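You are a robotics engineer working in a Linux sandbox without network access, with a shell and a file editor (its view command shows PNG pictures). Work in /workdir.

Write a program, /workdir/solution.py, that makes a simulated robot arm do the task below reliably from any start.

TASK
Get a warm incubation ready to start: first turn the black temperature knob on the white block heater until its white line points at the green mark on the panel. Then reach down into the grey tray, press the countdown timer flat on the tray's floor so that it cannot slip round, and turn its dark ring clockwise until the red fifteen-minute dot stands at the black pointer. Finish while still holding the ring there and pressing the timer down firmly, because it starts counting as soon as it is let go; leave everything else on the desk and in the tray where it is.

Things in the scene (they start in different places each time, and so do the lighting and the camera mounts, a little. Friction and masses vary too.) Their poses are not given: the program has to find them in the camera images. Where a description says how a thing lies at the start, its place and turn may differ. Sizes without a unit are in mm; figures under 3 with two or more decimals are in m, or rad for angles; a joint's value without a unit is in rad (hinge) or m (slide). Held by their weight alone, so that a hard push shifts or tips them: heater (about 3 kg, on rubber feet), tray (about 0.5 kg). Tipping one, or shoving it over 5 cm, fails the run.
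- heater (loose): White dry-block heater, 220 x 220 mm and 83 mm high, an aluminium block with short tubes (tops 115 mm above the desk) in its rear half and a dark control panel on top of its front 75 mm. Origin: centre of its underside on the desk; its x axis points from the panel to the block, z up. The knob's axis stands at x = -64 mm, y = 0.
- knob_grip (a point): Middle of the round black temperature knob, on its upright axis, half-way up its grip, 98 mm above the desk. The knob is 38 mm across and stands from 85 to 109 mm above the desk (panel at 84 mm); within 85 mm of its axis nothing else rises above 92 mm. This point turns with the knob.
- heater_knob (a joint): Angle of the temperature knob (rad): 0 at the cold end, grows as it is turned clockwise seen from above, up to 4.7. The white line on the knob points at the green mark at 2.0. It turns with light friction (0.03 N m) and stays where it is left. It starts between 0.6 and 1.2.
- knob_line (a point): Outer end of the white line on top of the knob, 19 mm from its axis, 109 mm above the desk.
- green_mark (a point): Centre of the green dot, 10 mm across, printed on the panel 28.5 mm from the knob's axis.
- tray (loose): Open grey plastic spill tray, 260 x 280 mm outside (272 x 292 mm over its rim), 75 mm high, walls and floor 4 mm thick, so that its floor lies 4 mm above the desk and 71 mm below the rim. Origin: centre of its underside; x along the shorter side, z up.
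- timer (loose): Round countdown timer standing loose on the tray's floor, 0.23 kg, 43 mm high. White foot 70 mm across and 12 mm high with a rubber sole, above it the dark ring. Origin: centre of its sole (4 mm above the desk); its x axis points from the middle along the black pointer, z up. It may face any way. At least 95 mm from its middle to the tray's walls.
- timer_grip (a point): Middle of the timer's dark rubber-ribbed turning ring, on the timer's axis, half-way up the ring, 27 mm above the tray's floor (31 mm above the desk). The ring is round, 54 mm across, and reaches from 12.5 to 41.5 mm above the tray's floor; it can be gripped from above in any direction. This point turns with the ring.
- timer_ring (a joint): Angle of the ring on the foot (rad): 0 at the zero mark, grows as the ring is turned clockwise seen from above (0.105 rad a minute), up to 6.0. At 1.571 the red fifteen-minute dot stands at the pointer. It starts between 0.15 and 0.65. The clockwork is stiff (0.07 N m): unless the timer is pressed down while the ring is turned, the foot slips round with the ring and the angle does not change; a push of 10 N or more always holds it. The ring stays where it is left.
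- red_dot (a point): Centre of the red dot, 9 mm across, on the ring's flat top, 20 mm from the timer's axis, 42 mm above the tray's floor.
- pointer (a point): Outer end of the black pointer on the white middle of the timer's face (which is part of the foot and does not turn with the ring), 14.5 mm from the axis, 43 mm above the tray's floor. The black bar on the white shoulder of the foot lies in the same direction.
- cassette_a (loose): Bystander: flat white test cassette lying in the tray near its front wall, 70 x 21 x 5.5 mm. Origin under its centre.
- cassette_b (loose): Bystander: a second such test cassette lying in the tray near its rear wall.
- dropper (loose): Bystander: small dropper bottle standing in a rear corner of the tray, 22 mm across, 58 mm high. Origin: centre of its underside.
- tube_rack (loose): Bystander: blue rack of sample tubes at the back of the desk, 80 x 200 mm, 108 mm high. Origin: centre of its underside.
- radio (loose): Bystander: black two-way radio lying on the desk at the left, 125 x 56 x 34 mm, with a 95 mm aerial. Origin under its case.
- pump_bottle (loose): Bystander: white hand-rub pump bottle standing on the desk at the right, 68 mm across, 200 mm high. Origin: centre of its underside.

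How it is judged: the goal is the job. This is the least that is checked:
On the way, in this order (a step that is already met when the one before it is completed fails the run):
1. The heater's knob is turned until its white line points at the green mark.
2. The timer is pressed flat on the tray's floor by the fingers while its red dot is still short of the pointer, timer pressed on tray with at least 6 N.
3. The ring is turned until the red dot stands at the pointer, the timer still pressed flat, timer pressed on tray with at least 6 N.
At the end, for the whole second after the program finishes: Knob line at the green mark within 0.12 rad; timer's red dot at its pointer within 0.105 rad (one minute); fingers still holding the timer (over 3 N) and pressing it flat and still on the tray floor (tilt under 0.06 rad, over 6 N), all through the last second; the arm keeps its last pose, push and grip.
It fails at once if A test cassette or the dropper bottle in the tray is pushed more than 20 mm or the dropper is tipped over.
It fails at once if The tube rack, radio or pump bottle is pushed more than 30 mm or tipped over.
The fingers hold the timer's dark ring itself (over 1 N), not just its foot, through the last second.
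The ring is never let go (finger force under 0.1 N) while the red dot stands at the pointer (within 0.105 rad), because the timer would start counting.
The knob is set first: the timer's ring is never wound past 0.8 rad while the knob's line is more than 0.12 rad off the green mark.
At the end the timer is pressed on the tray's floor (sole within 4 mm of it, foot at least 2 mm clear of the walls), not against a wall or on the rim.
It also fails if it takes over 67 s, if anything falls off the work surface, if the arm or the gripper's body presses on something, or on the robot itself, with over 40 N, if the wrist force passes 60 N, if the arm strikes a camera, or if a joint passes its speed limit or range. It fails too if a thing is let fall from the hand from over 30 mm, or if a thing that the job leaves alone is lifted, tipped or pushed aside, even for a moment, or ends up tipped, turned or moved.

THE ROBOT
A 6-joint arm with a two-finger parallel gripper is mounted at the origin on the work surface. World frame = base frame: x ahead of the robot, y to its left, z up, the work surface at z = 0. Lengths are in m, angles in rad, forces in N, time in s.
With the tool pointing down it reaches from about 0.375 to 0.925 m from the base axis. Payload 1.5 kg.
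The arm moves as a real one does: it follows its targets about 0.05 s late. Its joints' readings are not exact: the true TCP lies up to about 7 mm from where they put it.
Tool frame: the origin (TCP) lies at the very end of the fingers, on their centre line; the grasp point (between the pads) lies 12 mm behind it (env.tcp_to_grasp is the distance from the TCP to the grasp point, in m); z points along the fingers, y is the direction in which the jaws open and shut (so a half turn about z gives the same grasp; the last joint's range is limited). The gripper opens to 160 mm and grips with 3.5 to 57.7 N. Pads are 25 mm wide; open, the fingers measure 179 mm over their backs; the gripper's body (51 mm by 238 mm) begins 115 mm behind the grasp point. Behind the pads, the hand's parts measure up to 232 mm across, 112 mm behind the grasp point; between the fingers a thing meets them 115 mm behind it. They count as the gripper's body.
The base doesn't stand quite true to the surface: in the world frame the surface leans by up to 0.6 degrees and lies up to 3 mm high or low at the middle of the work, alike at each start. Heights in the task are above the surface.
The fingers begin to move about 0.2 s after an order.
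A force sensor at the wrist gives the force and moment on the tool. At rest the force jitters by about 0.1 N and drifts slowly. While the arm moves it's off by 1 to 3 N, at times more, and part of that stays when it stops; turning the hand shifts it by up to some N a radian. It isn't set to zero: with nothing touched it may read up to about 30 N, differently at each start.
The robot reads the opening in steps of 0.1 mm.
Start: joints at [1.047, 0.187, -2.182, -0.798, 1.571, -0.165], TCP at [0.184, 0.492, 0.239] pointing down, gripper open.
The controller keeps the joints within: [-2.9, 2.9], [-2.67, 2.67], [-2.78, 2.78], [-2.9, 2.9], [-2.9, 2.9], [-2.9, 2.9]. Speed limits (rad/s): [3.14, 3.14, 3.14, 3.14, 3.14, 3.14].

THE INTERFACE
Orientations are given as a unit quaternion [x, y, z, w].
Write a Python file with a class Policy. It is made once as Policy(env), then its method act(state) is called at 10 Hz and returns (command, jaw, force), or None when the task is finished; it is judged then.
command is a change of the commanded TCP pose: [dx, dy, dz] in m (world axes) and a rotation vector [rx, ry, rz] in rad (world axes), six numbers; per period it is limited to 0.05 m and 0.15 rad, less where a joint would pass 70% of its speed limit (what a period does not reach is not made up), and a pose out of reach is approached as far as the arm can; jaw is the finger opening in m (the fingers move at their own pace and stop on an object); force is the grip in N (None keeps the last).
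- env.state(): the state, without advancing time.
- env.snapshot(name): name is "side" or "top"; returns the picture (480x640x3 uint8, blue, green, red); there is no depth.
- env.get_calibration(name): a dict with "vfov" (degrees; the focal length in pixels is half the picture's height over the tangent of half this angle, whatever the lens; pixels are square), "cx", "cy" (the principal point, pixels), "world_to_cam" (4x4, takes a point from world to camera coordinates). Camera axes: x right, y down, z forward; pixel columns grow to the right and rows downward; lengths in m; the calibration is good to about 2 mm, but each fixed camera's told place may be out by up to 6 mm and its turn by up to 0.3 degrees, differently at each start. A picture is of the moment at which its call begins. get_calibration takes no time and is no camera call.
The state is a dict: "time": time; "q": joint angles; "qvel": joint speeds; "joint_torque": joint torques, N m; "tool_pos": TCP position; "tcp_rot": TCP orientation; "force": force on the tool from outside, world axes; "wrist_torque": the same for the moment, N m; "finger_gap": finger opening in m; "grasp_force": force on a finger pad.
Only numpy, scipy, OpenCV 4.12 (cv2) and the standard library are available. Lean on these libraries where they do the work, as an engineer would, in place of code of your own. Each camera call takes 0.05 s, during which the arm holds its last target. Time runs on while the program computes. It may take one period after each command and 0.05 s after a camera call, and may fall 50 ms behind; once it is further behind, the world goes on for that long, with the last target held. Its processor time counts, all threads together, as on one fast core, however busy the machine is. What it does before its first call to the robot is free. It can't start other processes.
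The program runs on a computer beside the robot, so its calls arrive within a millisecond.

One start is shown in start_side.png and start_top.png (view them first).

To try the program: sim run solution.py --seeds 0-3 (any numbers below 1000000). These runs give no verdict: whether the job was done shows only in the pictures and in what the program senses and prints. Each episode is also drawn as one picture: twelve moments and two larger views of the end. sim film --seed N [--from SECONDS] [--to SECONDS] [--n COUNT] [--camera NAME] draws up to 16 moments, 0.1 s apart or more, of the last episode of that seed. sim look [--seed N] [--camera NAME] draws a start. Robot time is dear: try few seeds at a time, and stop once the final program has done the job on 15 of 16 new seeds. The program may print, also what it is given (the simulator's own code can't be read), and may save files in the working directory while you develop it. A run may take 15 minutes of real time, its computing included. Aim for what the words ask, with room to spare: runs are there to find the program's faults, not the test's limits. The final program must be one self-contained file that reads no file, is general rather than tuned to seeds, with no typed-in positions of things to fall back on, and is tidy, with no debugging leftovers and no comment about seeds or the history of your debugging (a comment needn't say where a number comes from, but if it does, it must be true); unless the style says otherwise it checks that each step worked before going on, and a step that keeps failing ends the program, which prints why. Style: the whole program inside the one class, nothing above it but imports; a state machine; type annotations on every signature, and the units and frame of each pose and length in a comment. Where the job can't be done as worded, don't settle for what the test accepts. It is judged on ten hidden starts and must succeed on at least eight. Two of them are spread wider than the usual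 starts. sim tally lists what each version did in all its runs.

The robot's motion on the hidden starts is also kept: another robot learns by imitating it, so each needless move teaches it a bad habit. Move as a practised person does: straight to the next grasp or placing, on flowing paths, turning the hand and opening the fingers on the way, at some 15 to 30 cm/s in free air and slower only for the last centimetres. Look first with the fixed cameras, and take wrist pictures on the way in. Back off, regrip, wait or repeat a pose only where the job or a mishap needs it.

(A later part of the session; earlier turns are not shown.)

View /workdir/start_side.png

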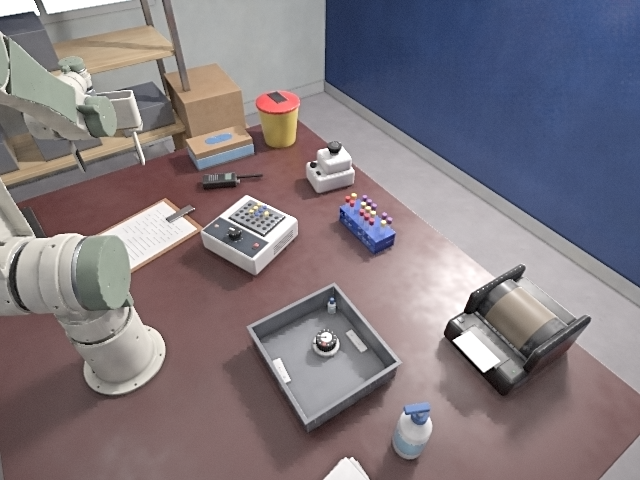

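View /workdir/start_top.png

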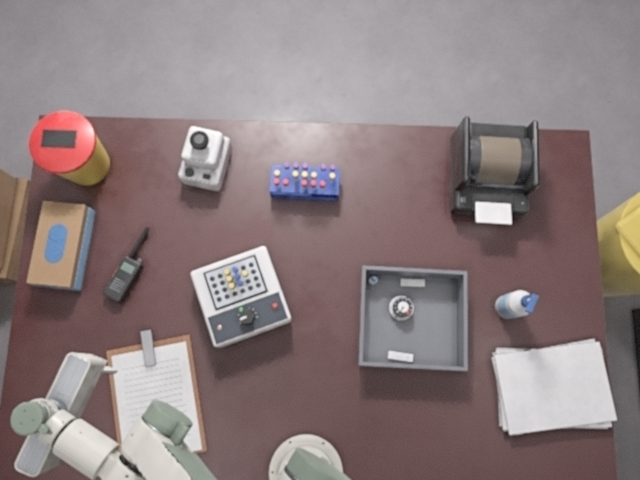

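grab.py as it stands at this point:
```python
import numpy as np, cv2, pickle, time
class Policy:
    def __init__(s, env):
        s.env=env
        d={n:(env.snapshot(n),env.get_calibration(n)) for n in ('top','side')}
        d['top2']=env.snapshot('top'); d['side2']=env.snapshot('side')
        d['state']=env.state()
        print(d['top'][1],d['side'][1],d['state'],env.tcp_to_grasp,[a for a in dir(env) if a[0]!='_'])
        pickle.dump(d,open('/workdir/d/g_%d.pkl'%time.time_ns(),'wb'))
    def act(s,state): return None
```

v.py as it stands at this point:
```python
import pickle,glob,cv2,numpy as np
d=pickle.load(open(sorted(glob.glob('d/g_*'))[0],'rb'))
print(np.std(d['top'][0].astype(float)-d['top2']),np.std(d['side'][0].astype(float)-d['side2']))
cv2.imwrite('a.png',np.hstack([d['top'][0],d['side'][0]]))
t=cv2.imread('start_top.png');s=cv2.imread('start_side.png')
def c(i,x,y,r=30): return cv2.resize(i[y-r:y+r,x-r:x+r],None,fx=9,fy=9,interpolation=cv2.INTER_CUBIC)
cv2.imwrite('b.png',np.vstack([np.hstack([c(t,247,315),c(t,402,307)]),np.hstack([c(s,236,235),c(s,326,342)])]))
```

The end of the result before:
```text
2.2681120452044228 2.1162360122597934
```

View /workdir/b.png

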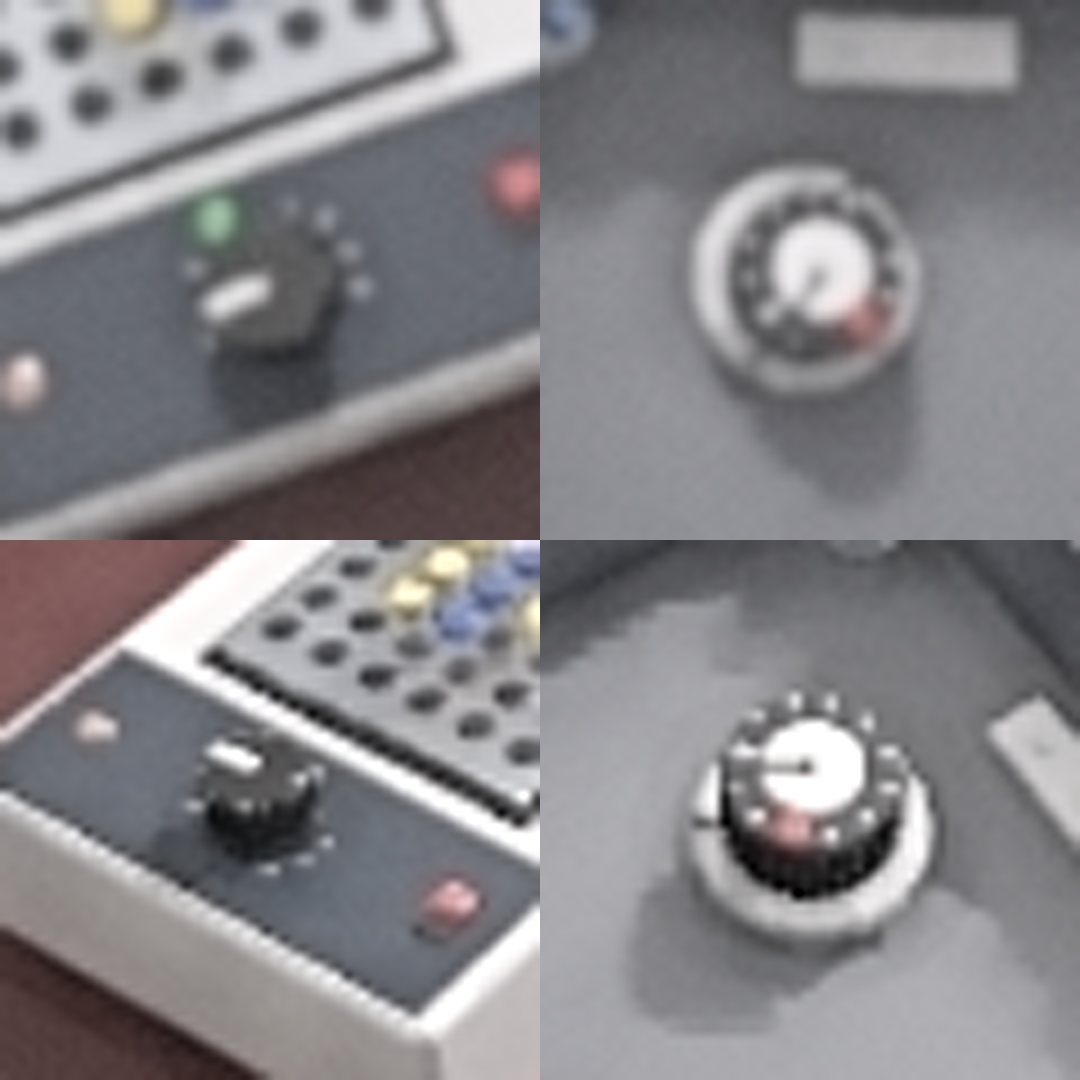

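```bash
cd /workdir; rm d/*; cat > grab.py <<'E'
import numpy as np, cv2, pickle, time
class Policy:
    def __init__(s, env):
        d={n:([env.snapshot(n) for _ in range(3)],env.get_calibration(n)) for n in ('top','side')}
        d['state']=env.state()
        k=int(d['top'][1]['vfov']*1e5)
        print(k,d['state']['tool_pos'],d['state']['q'])
        pickle.dump(d,open('/workdir/d/g_%d.pkl'%k,'wb'))
    def act(s,state): return None
E
sim run grab.py --seeds 0-9 | grep -v peaks; cat > v.py <<'E'
import pickle,glob,cv2,numpy as np
np.set_printoptions(precision=4,suppress=True)
T=[];S=[]
for f in sorted(glob.glob('d/g_*')):
    d=pickle.load(open(f,'rb'))
    for n in('top','side'):
        c=d[n][1];print(f,n,np.linalg.inv(c['world_to_cam'])[:3,3],round(c['vfov'],2),round(c['cx'],1),round(c['cy'],1))
    T.append(d['top'][0][0]);S.append(d['side'][0][0])
T+=T[:2];S+=S[:2]
cv2.imwrite('a.png',np.vstack([np.hstack(T[i:i+3]) for i in(0,3,6,9)]))
cv2.imwrite('b.png',np.vstack([np.hstack(S[i:i+3]) for i in(0,3,6,9)]))
E
python3 v.py
```

View /workdir/a.png

View /workdir/b.png

```text
seed 0: ran (1.6 s)
  printed:
    4786908 [0.18349762 0.49017313 0.23728702] [ 1.04687082  0.18702752 -2.18149313 -0.79180808  1.57083861 -0.16520027]
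seed 1: ran (1.6 s)
  printed:
    4786908 [0.18352351 0.49017174 0.23728668] [ 1.04682289  0.18704172 -2.18148812 -0.79183151  1.57084453 -0.16515992]
seed 2: ran (1.6 s)
  printed:
    4786908 [0.1835507  0.49015665 0.23729816] [ 1.04675837  0.187006   -2.18149747 -0.79181754  1.5708526  -0.1651992 ]
seed 3: ran (1.6 s)
  printed:
    4786908 [0.18350516 0.49016157 0.23729084] [ 1.04683792  0.18700132 -2.18151089 -0.79179866  1.57085559 -0.16523073]
seed 4: ran (1.6 s)
  printed:
    4786908 [0.18351815 0.49016405 0.2372966 ] [ 1.04682658  0.18700286 -2.18149722 -0.79180148  1.57084051 -0.16519643]
seed 5: ran (1.6 s)
  printed:
    4786908 [0.18349241 0.49015055 0.23727533] [ 1.04684119  0.18700795 -2.18152851 -0.79177738  1.57086955 -0.16519995]
seed 6: ran (1.6 s)
  printed:
    4786908 [0.18349082 0.49017609 0.23729412] [ 1.0468761   0.18701023 -2.18149718 -0.79180786  1.57085548 -0.16518534]
seed 7: ran (1.6 s)
  printed:
    4786908 [0.18349683 0.49015327 0.23726536] [ 1.04682969  0.1870379  -2.18151844 -0.79178263  1.57088215 -0.16517405]
seed 8: ran (1.6 s)
  printed:
    4786908 [0.18353053 0.49017053 0.23730808] [ 1.04681952  0.18699736 -2.18148363 -0.7918146   1.57082656 -0.16518865]
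seed 9: ran (1.6 s)
  printed:
    4786908 [0.1835096  0.49016939 0.23729708] [ 1.04684039  0.18700231 -2.18151337 -0.79183696  1.57085119 -0.16518894]
10 run
d/g_4786908.pkl top [0.2981 0.0068 1.5411] 47.87 315.2 252.9
d/g_4786908.pkl side [ 0.1155 -0.7437  1.0334] 59.38 319.3 241.7
Traceback (most recent call last):
  File "/workdir/v.py", line 10, in <module>
    cv2.imwrite('a.png',np.vstack([np.hstack(T[i:i+3]) for i in(0,3,6,9)]))
                                   ~~~~~~~~~^^^^^^^^^^
ValueError: need at least one array to concatenate
```

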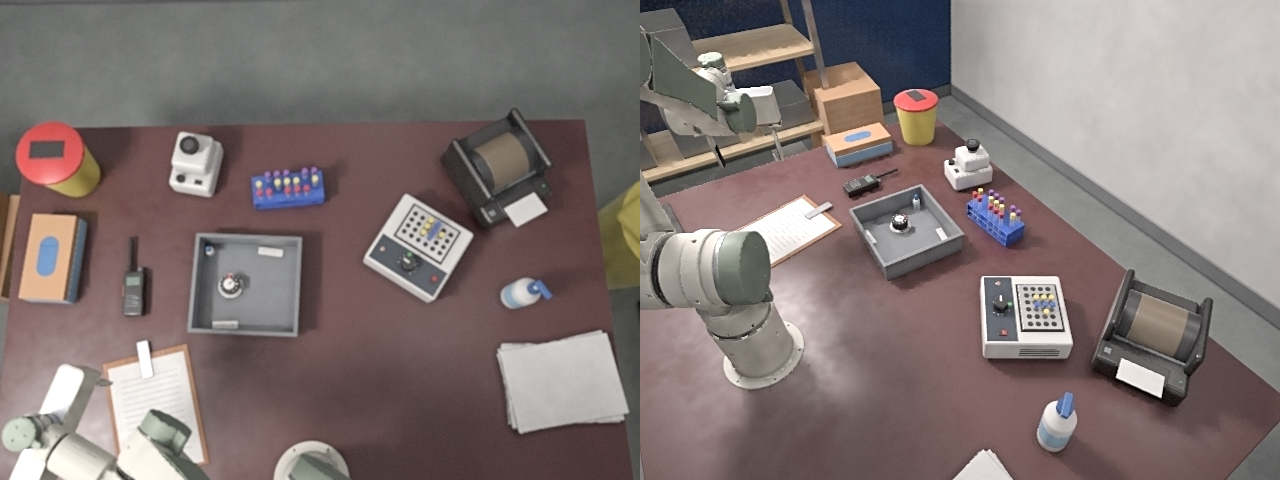

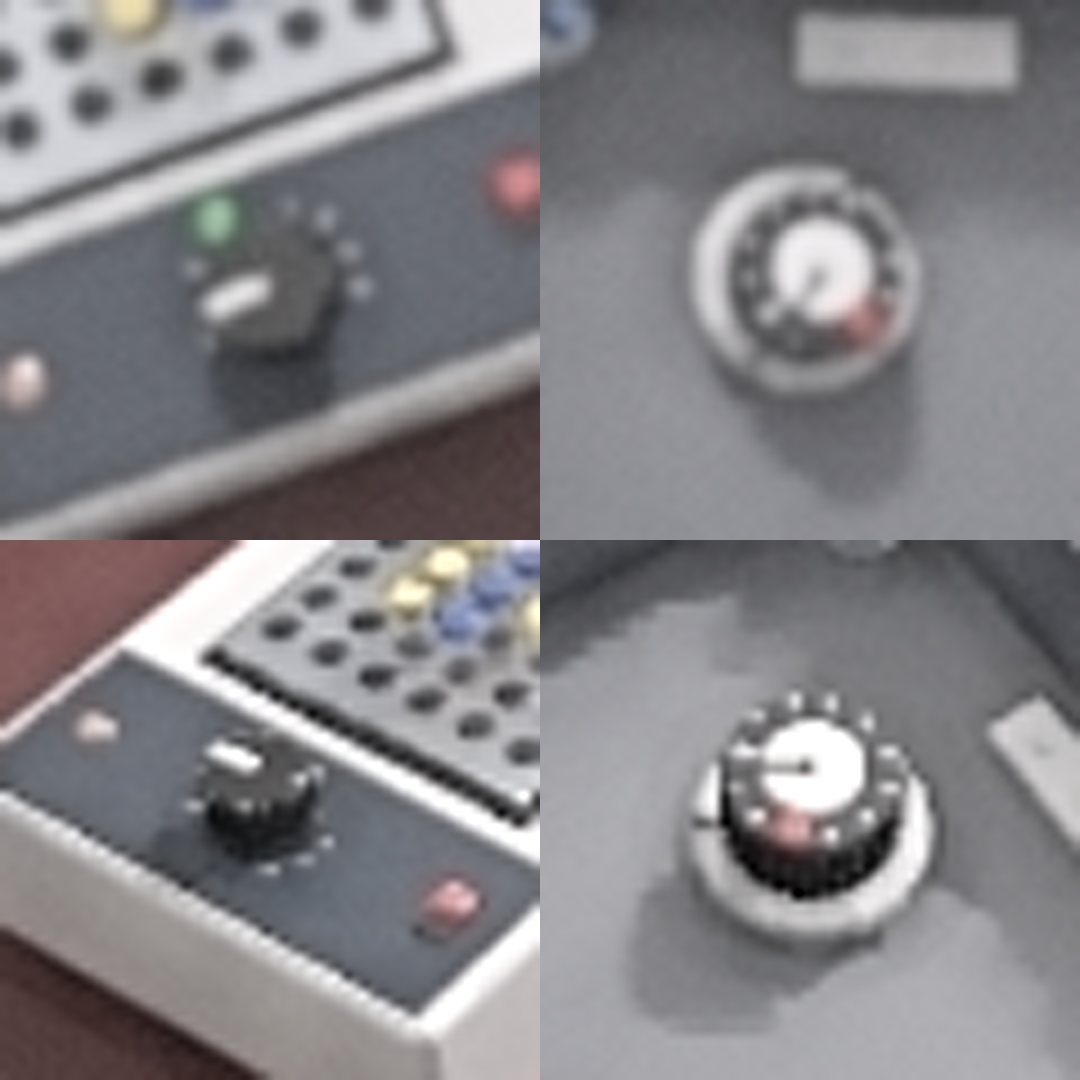

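```bash
cd /workdir; mv d/g_4786908.pkl /tmp/s9.pkl; sed -i "s/k=int(.*/k=time.time_ns()/" grab.py; sim run grab.py --seeds 0-8 | grep -A0 -E "seed|^    1" ; i=0; for f in $(ls d/g_*); do echo $f; done; cp /tmp/s9.pkl d/g_9999999999999999999.pkl; python3 v.py
```

View /workdir/a.png

View /workdir/b.png

```text
seed 0: ran (1.6 s)
--
    1799217335969803934 [0.18349762 0.49017313 0.23728702] [ 1.04687082  0.18702752 -2.18149313 -0.79180808  1.57083861 -0.16520027]
seed 1: ran (1.6 s)
--
    1799217335819861608 [0.18352351 0.49017174 0.23728668] [ 1.04682289  0.18704172 -2.18148812 -0.79183151  1.57084453 -0.16515992]
seed 2: ran (1.6 s)
--
    1799217335714991655 [0.1835507  0.49015665 0.23729816] [ 1.04675837  0.187006   -2.18149747 -0.79181754  1.5708526  -0.1651992 ]
seed 3: ran (1.6 s)
--
    1799217335911957454 [0.18350516 0.49016157 0.23729084] [ 1.04683792  0.18700132 -2.18151089 -0.79179866  1.57085559 -0.16523073]
seed 4: ran (1.6 s)
--
    1799217336778014278 [0.18351815 0.49016405 0.2372966 ] [ 1.04682658  0.18700286 -2.18149722 -0.79180148  1.57084051 -0.16519643]
seed 5: ran (1.6 s)
--
    1799217337103875698 [0.18349241 0.49015055 0.23727533] [ 1.04684119  0.18700795 -2.18152851 -0.79177738  1.57086955 -0.16519995]
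seed 6: ran (1.6 s)
--
    1799217336906953428 [0.18349082 0.49017609 0.23729412] [ 1.0468761   0.18701023 -2.18149718 -0.79180786  1.57085548 -0.16518534]
seed 7: ran (1.6 s)
--
    1799217337155238948 [0.18349683 0.49015327 0.23726536] [ 1.04682969  0.1870379  -2.18151844 -0.79178263  1.57088215 -0.16517405]
seed 8: ran (1.6 s)
--
    1799217338192543873 [0.18353053 0.49017053 0.23730808] [ 1.04681952  0.18699736 -2.18148363 -0.7918146   1.57082656 -0.16518865]
d/g_1799217335714991655.pkl
d/g_1799217335819861608.pkl
d/g_1799217335911957454.pkl
d/g_1799217335969803934.pkl
d/g_1799217336778014278.pkl
d/g_1799217336906953428.pkl
d/g_1799217337103875698.pkl
d/g_1799217337155238948.pkl
d/g_1799217338192543873.pkl
d/g_1799217335714991655.pkl top [0.2776 0.0153 1.5506] 47.87 315.2 252.9
d/g_1799217335714991655.pkl side [ 0.0967 -0.7271  1.031 ] 59.38 319.3 241.7
d/g_1799217335819861608.pkl top [ 0.2662 -0.0017  1.5454] 47.87 315.2 252.9
d/g_1799217335819861608.pkl side [ 0.1004 -0.7311  1.0092] 59.38 319.3 241.7
d/g_1799217335911957454.pkl top [ 0.2906 -0.0015  1.5515] 47.87 315.2 252.9
d/g_1799217335911957454.pkl side [ 0.0803 -0.7216  0.9955] 59.38 319.3 241.7
d/g_1799217335969803934.pkl top [ 0.2836 -0.0123  1.5243] 47.87 315.2 252.9
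d/g_1799217335969803934.pkl side [ 0.1008 -0.7454  0.9948] 59.38 319.3 241.7
d/g_1799217336778014278.pkl top [ 0.2672 -0.0148  1.5488] 47.87 315.2 252.9
d/g_1799217336778014278.pkl side [ 0.1161 -0.7582  1.0238] 59.38 319.3 241.7
d/g_1799217336906953428.pkl top [ 0.3033 -0.0158  1.5388] 47.87 315.2 252.9
d/g_1799217336906953428.pkl side [ 0.101  -0.7448  1.0081] 59.38 319.3 241.7
d/g_1799217337103875698.pkl top [0.2761 0.0102 1.5364] 47.87 315.2 252.9
d/g_1799217337103875698.pkl side [ 0.0834 -0.7344  1.0147] 59.38 319.3 241.7
d/g_1799217337155238948.pkl top [ 0.2629 -0.0111  1.5294] 47.87 315.2 252.9
d/g_1799217337155238948.pkl side [ 0.0824 -0.7496  1.0153] 59.38 319.3 241.7
d/g_1799217338192543873.pkl top [0.2981 0.0068 1.5411] 47.87 315.2 252.9
d/g_1799217338192543873.pkl side [ 0.1155 -0.7437  1.0334] 59.38 319.3 241.7
d/g_9999999999999999999.pkl top [0.2981 0.0068 1.5411] 47.87 315.2 252.9
d/g_9999999999999999999.pkl side [ 0.1155 -0.7437  1.0334] 59.38 319.3 241.7
```

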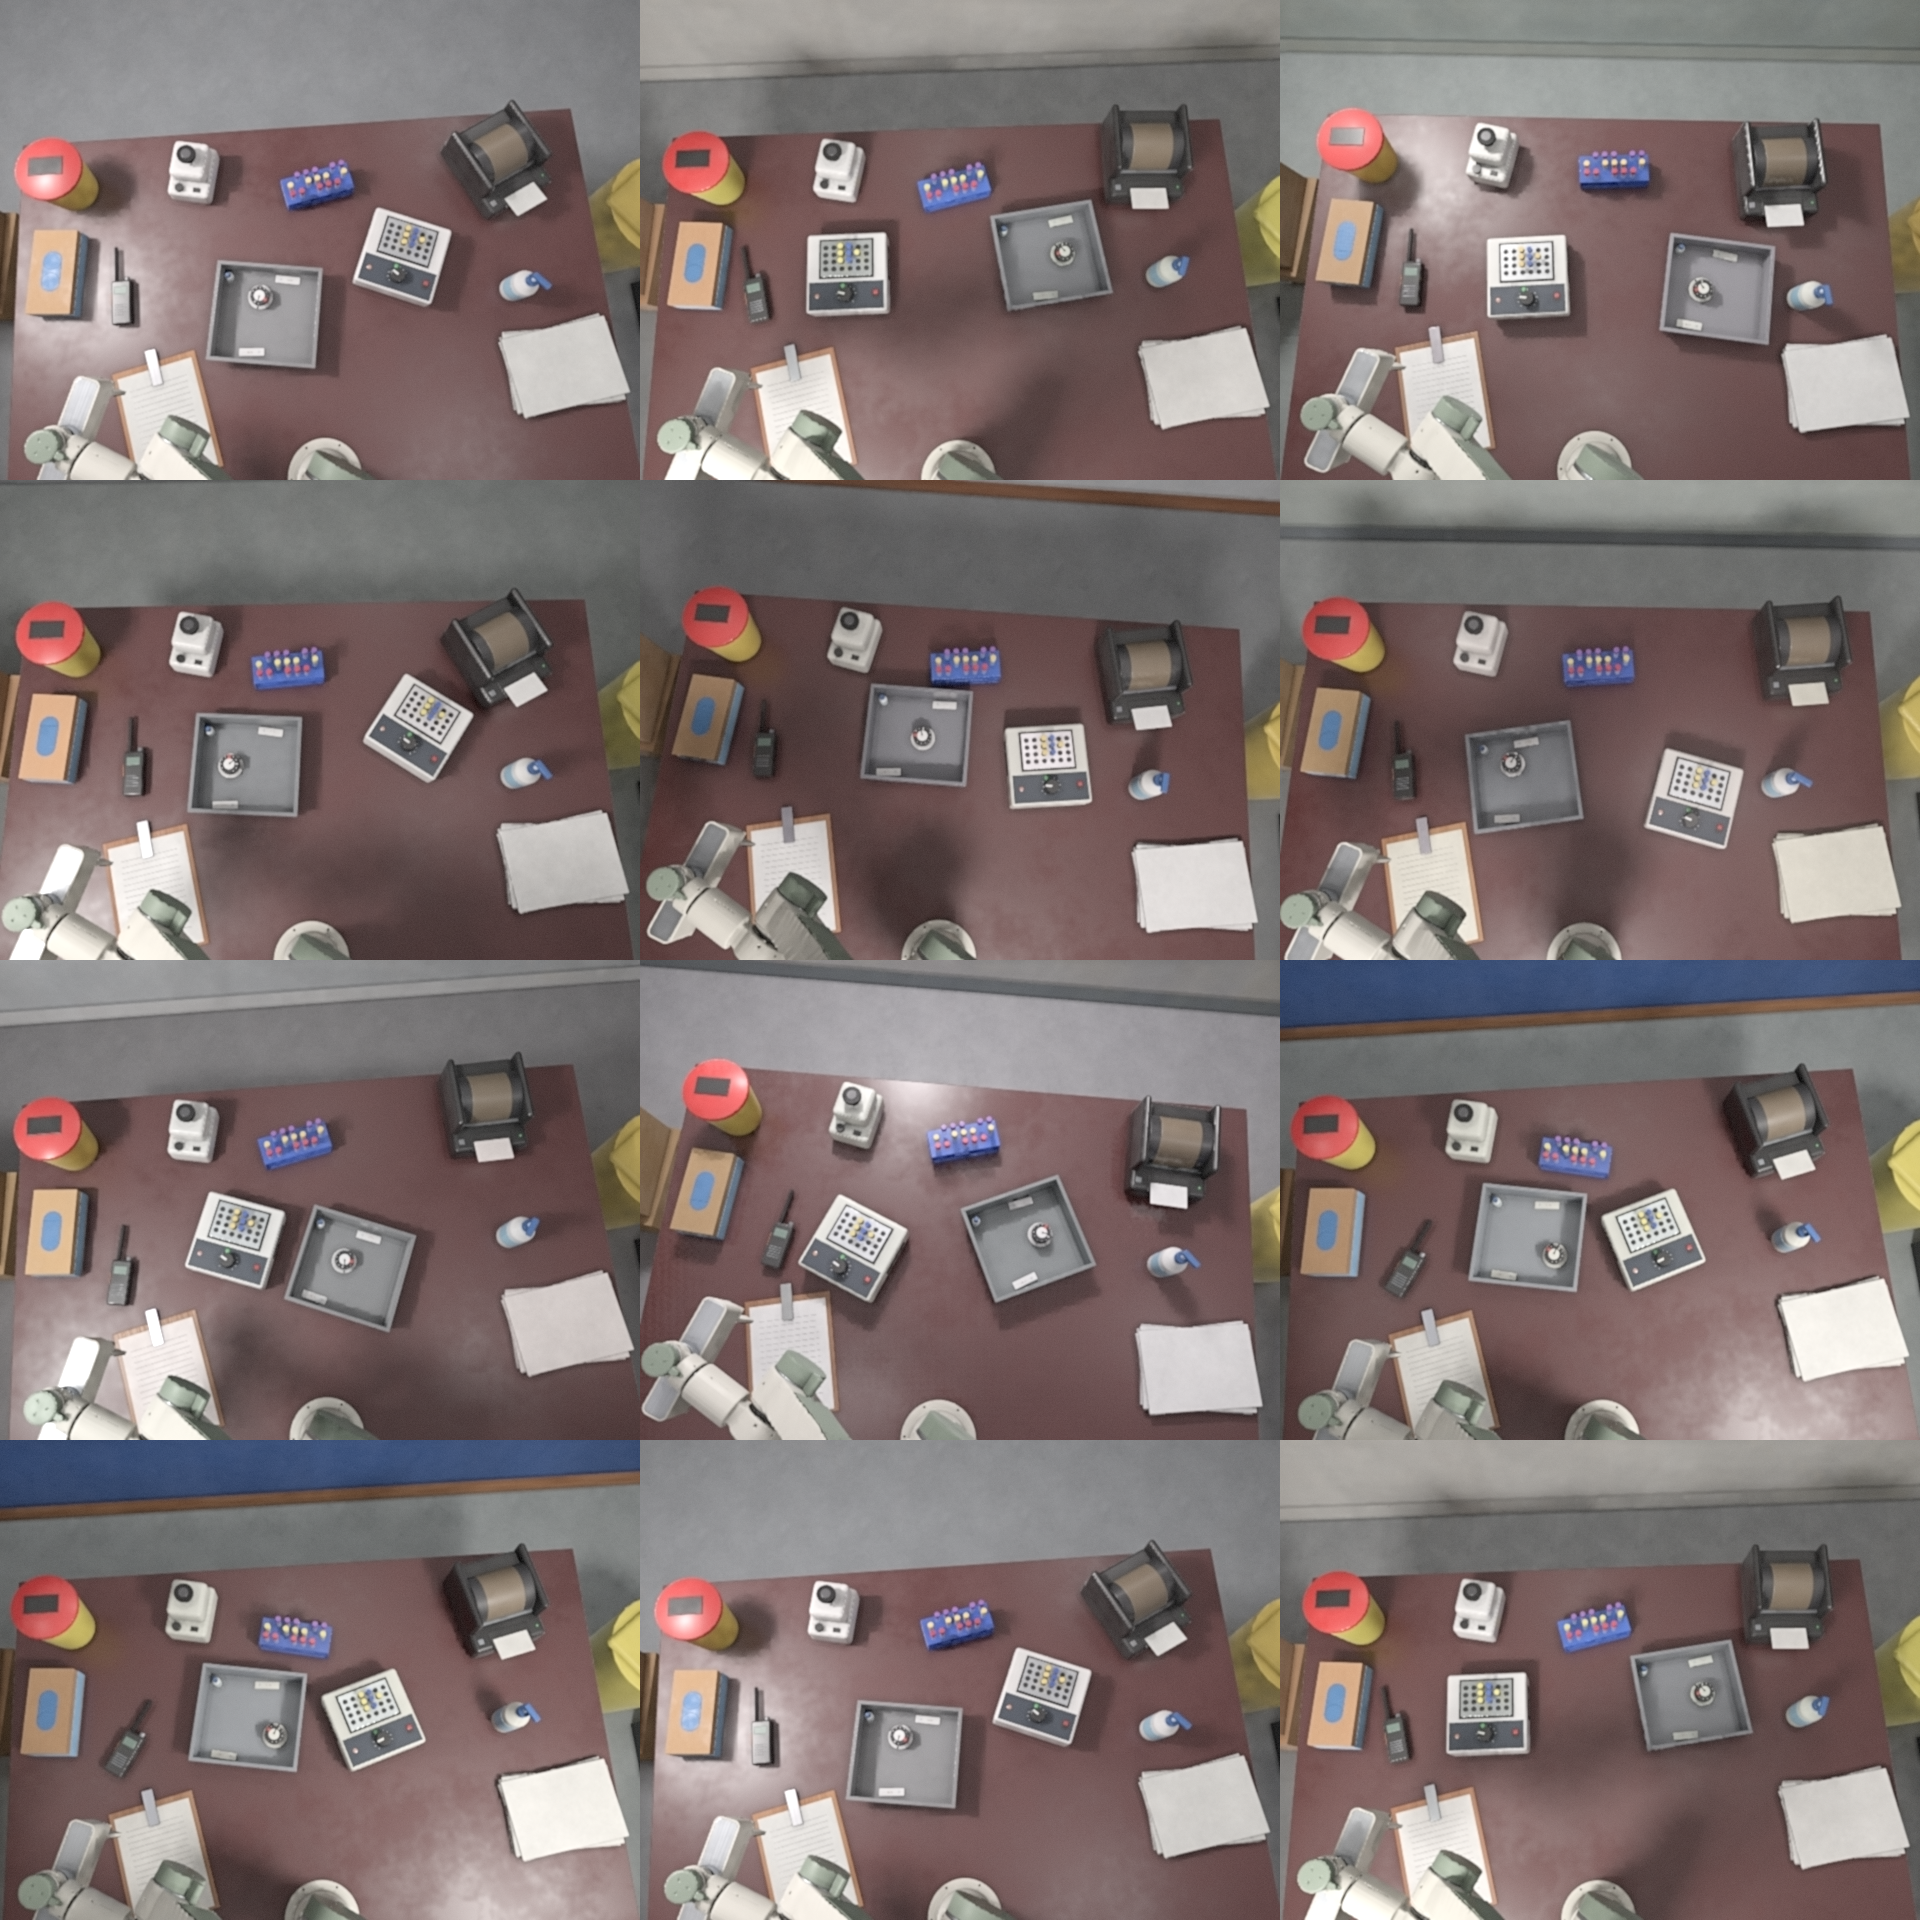

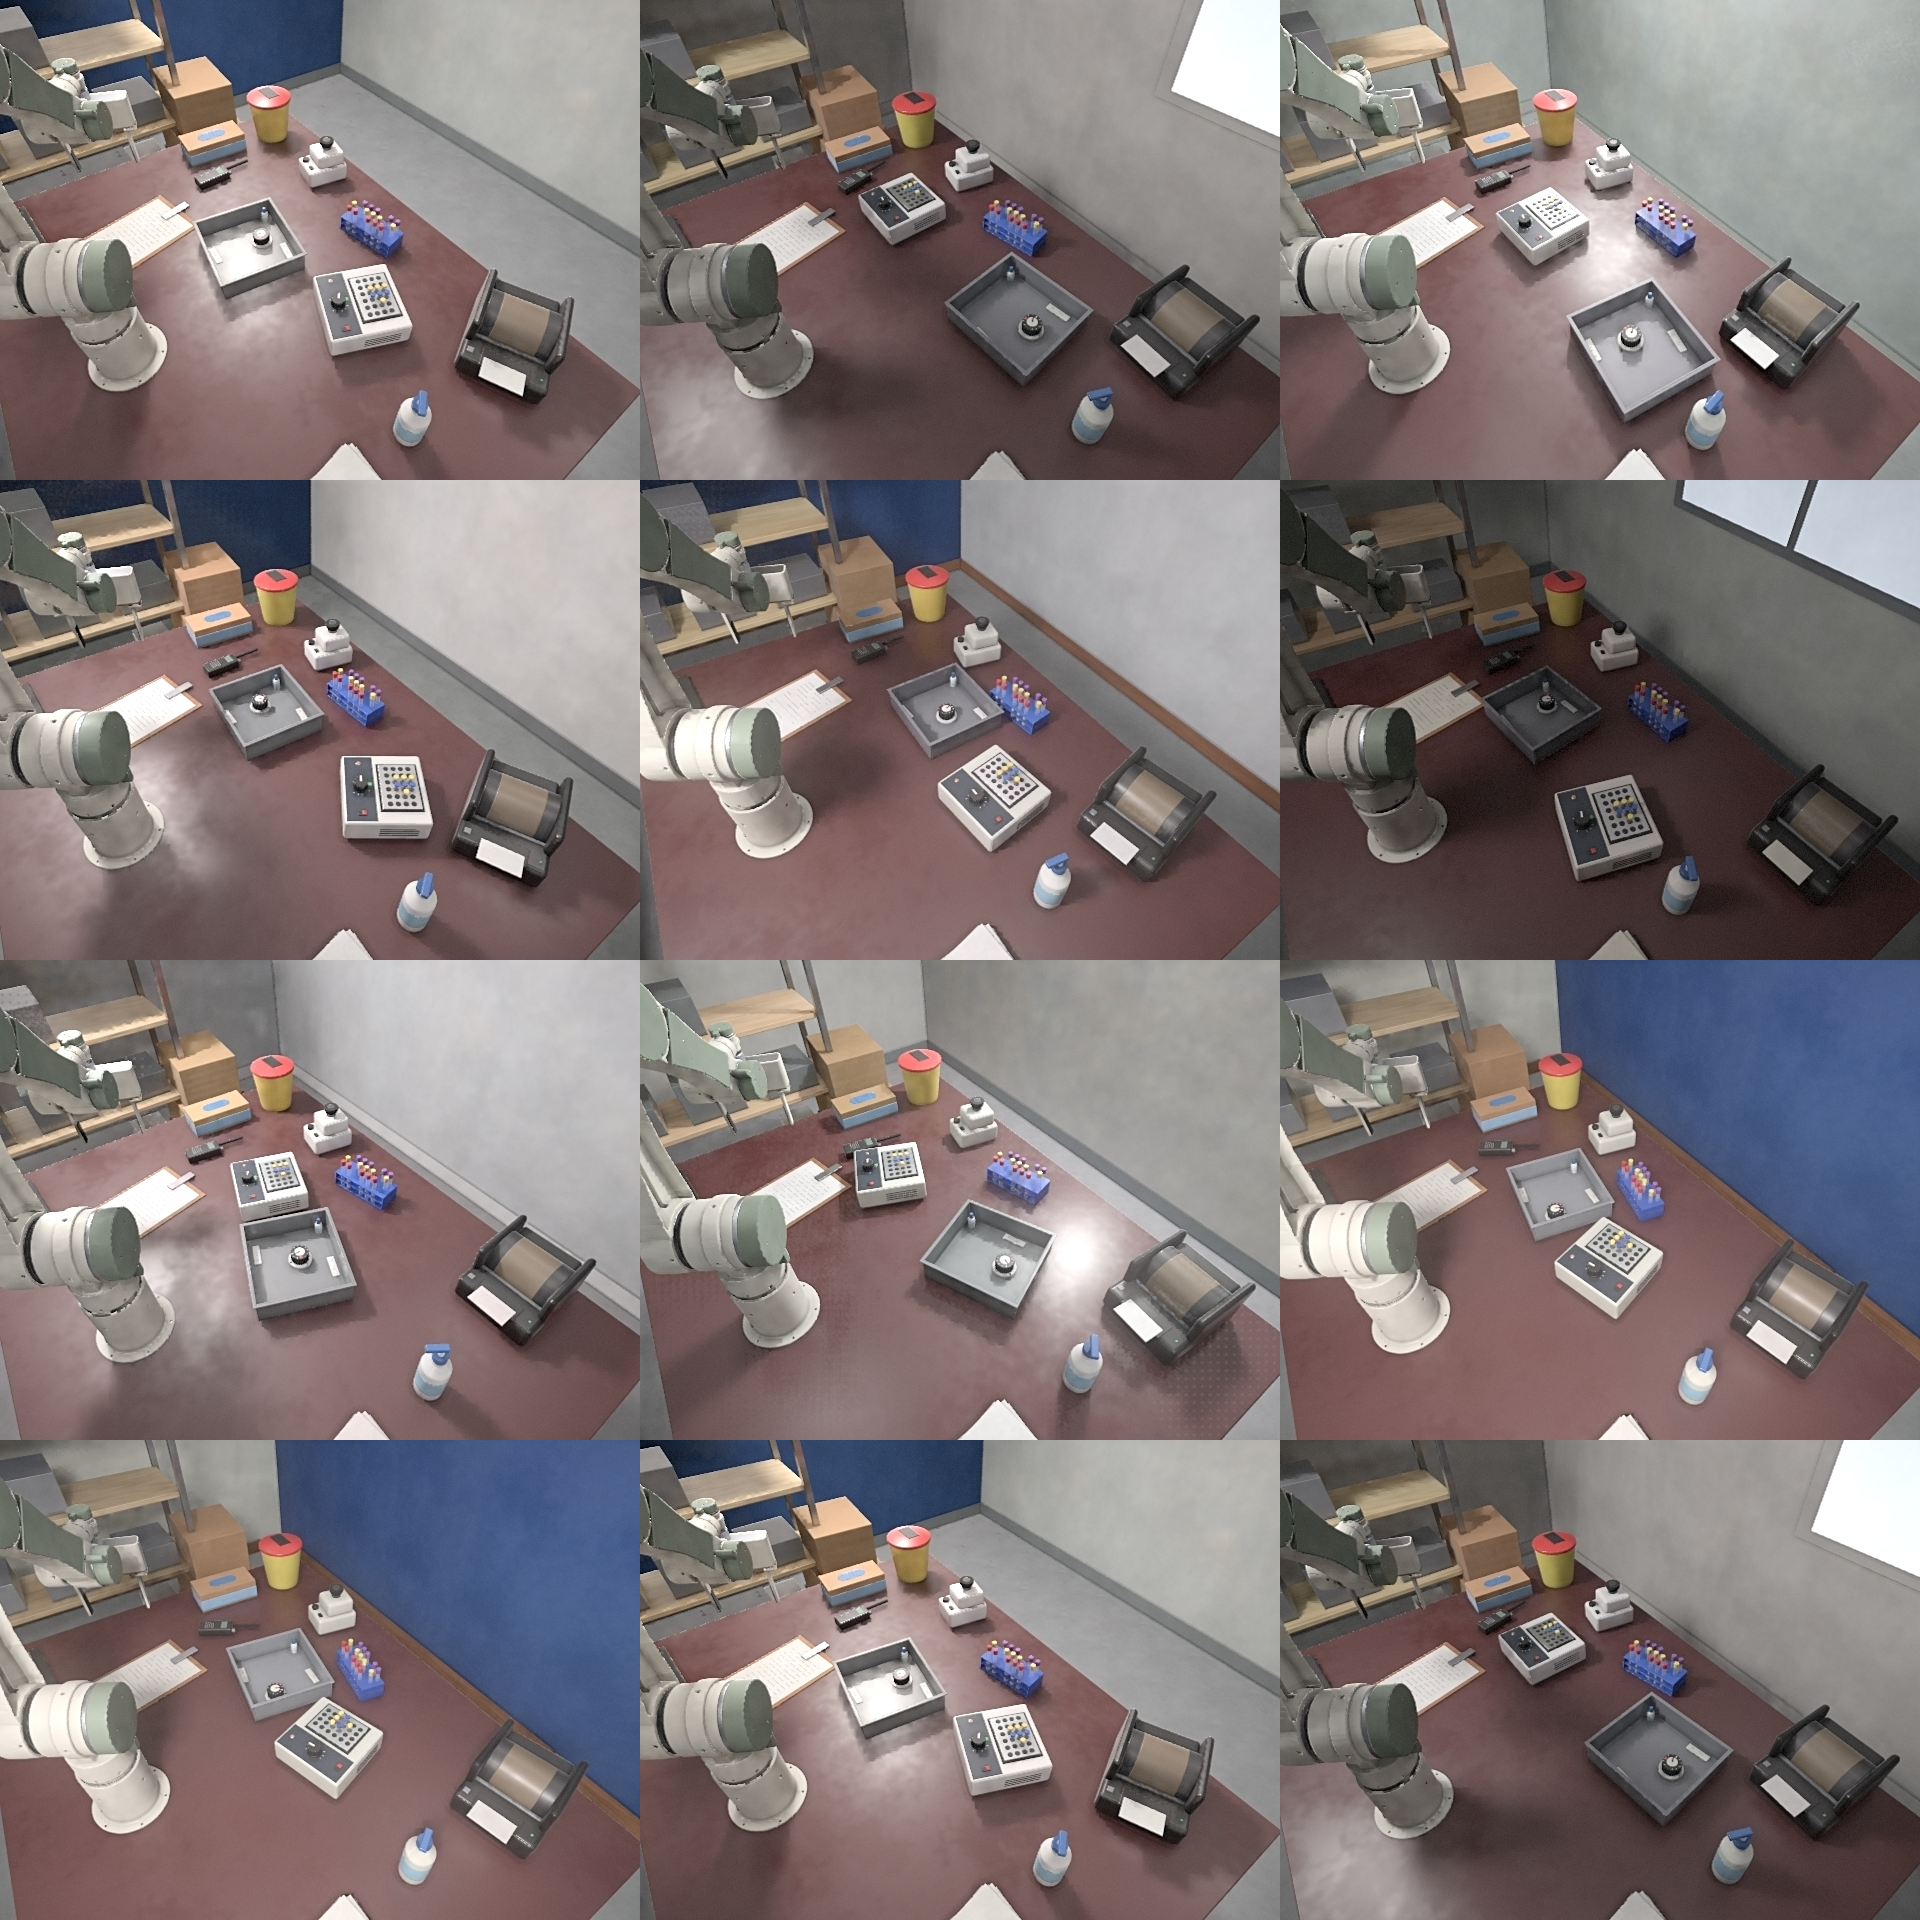

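```bash
cd /workdir/d; rm g_9999*; set -- 2 1 3 0 4 6 5 7 8; for f in $(ls g_*); do mv $f s$1.pkl; shift; done; cd ..; cat > lib.py <<'E'
import pickle,glob,cv2,numpy as np
np.set_printoptions(precision=4,suppress=True,linewidth=160)
def load(i):
    d=pickle.load(open(f'd/s{i}.pkl','rb'))
    return {n:(np.mean(d[n][0],0).astype(np.float32),d[n][1]) for n in('top','side')}
def P(c):
    f=240/np.tan(np.radians(c['vfov'])/2)
    return np.array([[f,0,c['cx']],[0,f,c['cy']],[0,0,1]])@c['world_to_cam'][:3]
def rect(im,c,x,y,z,half,res,yaw=0,interp=cv2.INTER_CUBIC):
    # local x up, local y left
    n=int(round(2*half/res))+1
    ex=np.array([np.cos(yaw),np.sin(yaw),0,0]);ey=np.array([-np.sin(yaw),np.cos(yaw),0,0])
    A=np.c_[-ey*res,-ex*res,np.array([x,y,z,1])+half*(ex+ey)]
    return cv2.warpPerspective(im,P(c)@A,(n,n),flags=interp|cv2.WARP_INVERSE_MAP)
E
cat > v.py <<'E'
from lib import *
r=np.hypot(*np.mgrid[-20:21,-20:21])*2
tm=np.where(r<14.5,1,np.where(r<27,0,np.where(r<35,.8,.4))).astype(np.float32);tm=cv2.GaussianBlur(tm,(0,0),1.2)
rows=[];hs=[];out={}
for i in range(9):
    d=load(i);im,c=d['top']
    R=rect(im,c,.6,0,.046,.5,.002); m=cv2.matchTemplate(R.mean(2),tm,cv2.TM_CCOEFF_NORMED)
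    _,v,_,(u,w)=cv2.minMaxLoc(m); x,y=1.1-(w+20)*.002,.5-(u+20)*.002
    cv2.circle(m,(u,w),20,0,-1)
    R=rect(im,c,.6,0,.084,.5,.002); g=cv2.GaussianBlur(R[...,1]-np.maximum(R[...,0],R[...,2]),(0,0),1)
    g[380:]=0
    _,gv,_,(u,w)=cv2.minMaxLoc(g); gx,gy=1.1-w*.002,.5-u*.002
    cv2.circle(g,(u,w),20,0,-1)
    print(i,v,m.max(),x,y,gv,g.max(),gx,gy); out[i]=(x,y,gx,gy)
    rows.append(np.vstack([rect(*d[n],x,y,.046,.05,.0004) for n in d]+[rect(*d[n],gx-.025,gy,.084,.05,.0004) for n in d]))
    hs.append(np.vstack([rect(*d[n],gx+.035,gy,.084,.15,.0005) for n in d]))
pickle.dump(out,open('d/coarse.p','wb'))
cv2.imwrite('a.png',np.hstack(rows[:8]));cv2.imwrite('b.png',np.hstack([hs[1],hs[4],hs[0]]))
E
python3 v.py
```

View /workdir/a.png

View /workdir/b.png

```text
0 0.6132507920265198 0.41699946 0.526 0.21999999999999997 25.764118194580078 10.031314 0.5920000000000001 -0.276
1 0.631463885307312 0.388645 0.5980000000000001 -0.31000000000000005 25.81487274169922 2.3250237 0.5180000000000001 0.31
2 0.6499741077423096 0.41336095 0.5040000000000001 0.14800000000000002 25.712190628051758 0.0013035437 0.554 -0.238
3 0.6662896871566772 0.4958758 0.4940000000000001 -0.29800000000000004 26.6412410736084 7.523542 0.4760000000000001 0.2
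4 0.6237035989761353 0.50359356 0.5920000000000001 0.09399999999999997 20.9953556060791 0.0 0.4920000000000001 -0.256
5 0.6983944177627563 0.47167662 0.4620000000000001 -0.08599999999999997 25.832862854003906 1.9391167 0.5080000000000001 0.22999999999999998
6 0.7042045593261719 0.42973182 0.5220000000000001 0.21000000000000002 17.045127868652344 7.913464 0.402 -0.276
7 0.6479822397232056 0.41516155 0.5700000000000001 -0.238 23.685827255249023 8.006932 0.45000000000000007 0.296
8 0.6019707322120667 0.43932623 0.4980000000000001 0.09599999999999997 18.880149841308594 10.261784 0.4820000000000001 -0.18000000000000005
[ WARN:0@1.548] global loadsave.cpp:1063 imwrite_ Unsupported depth image for selected encoder is fallbacked to CV_8U.
```

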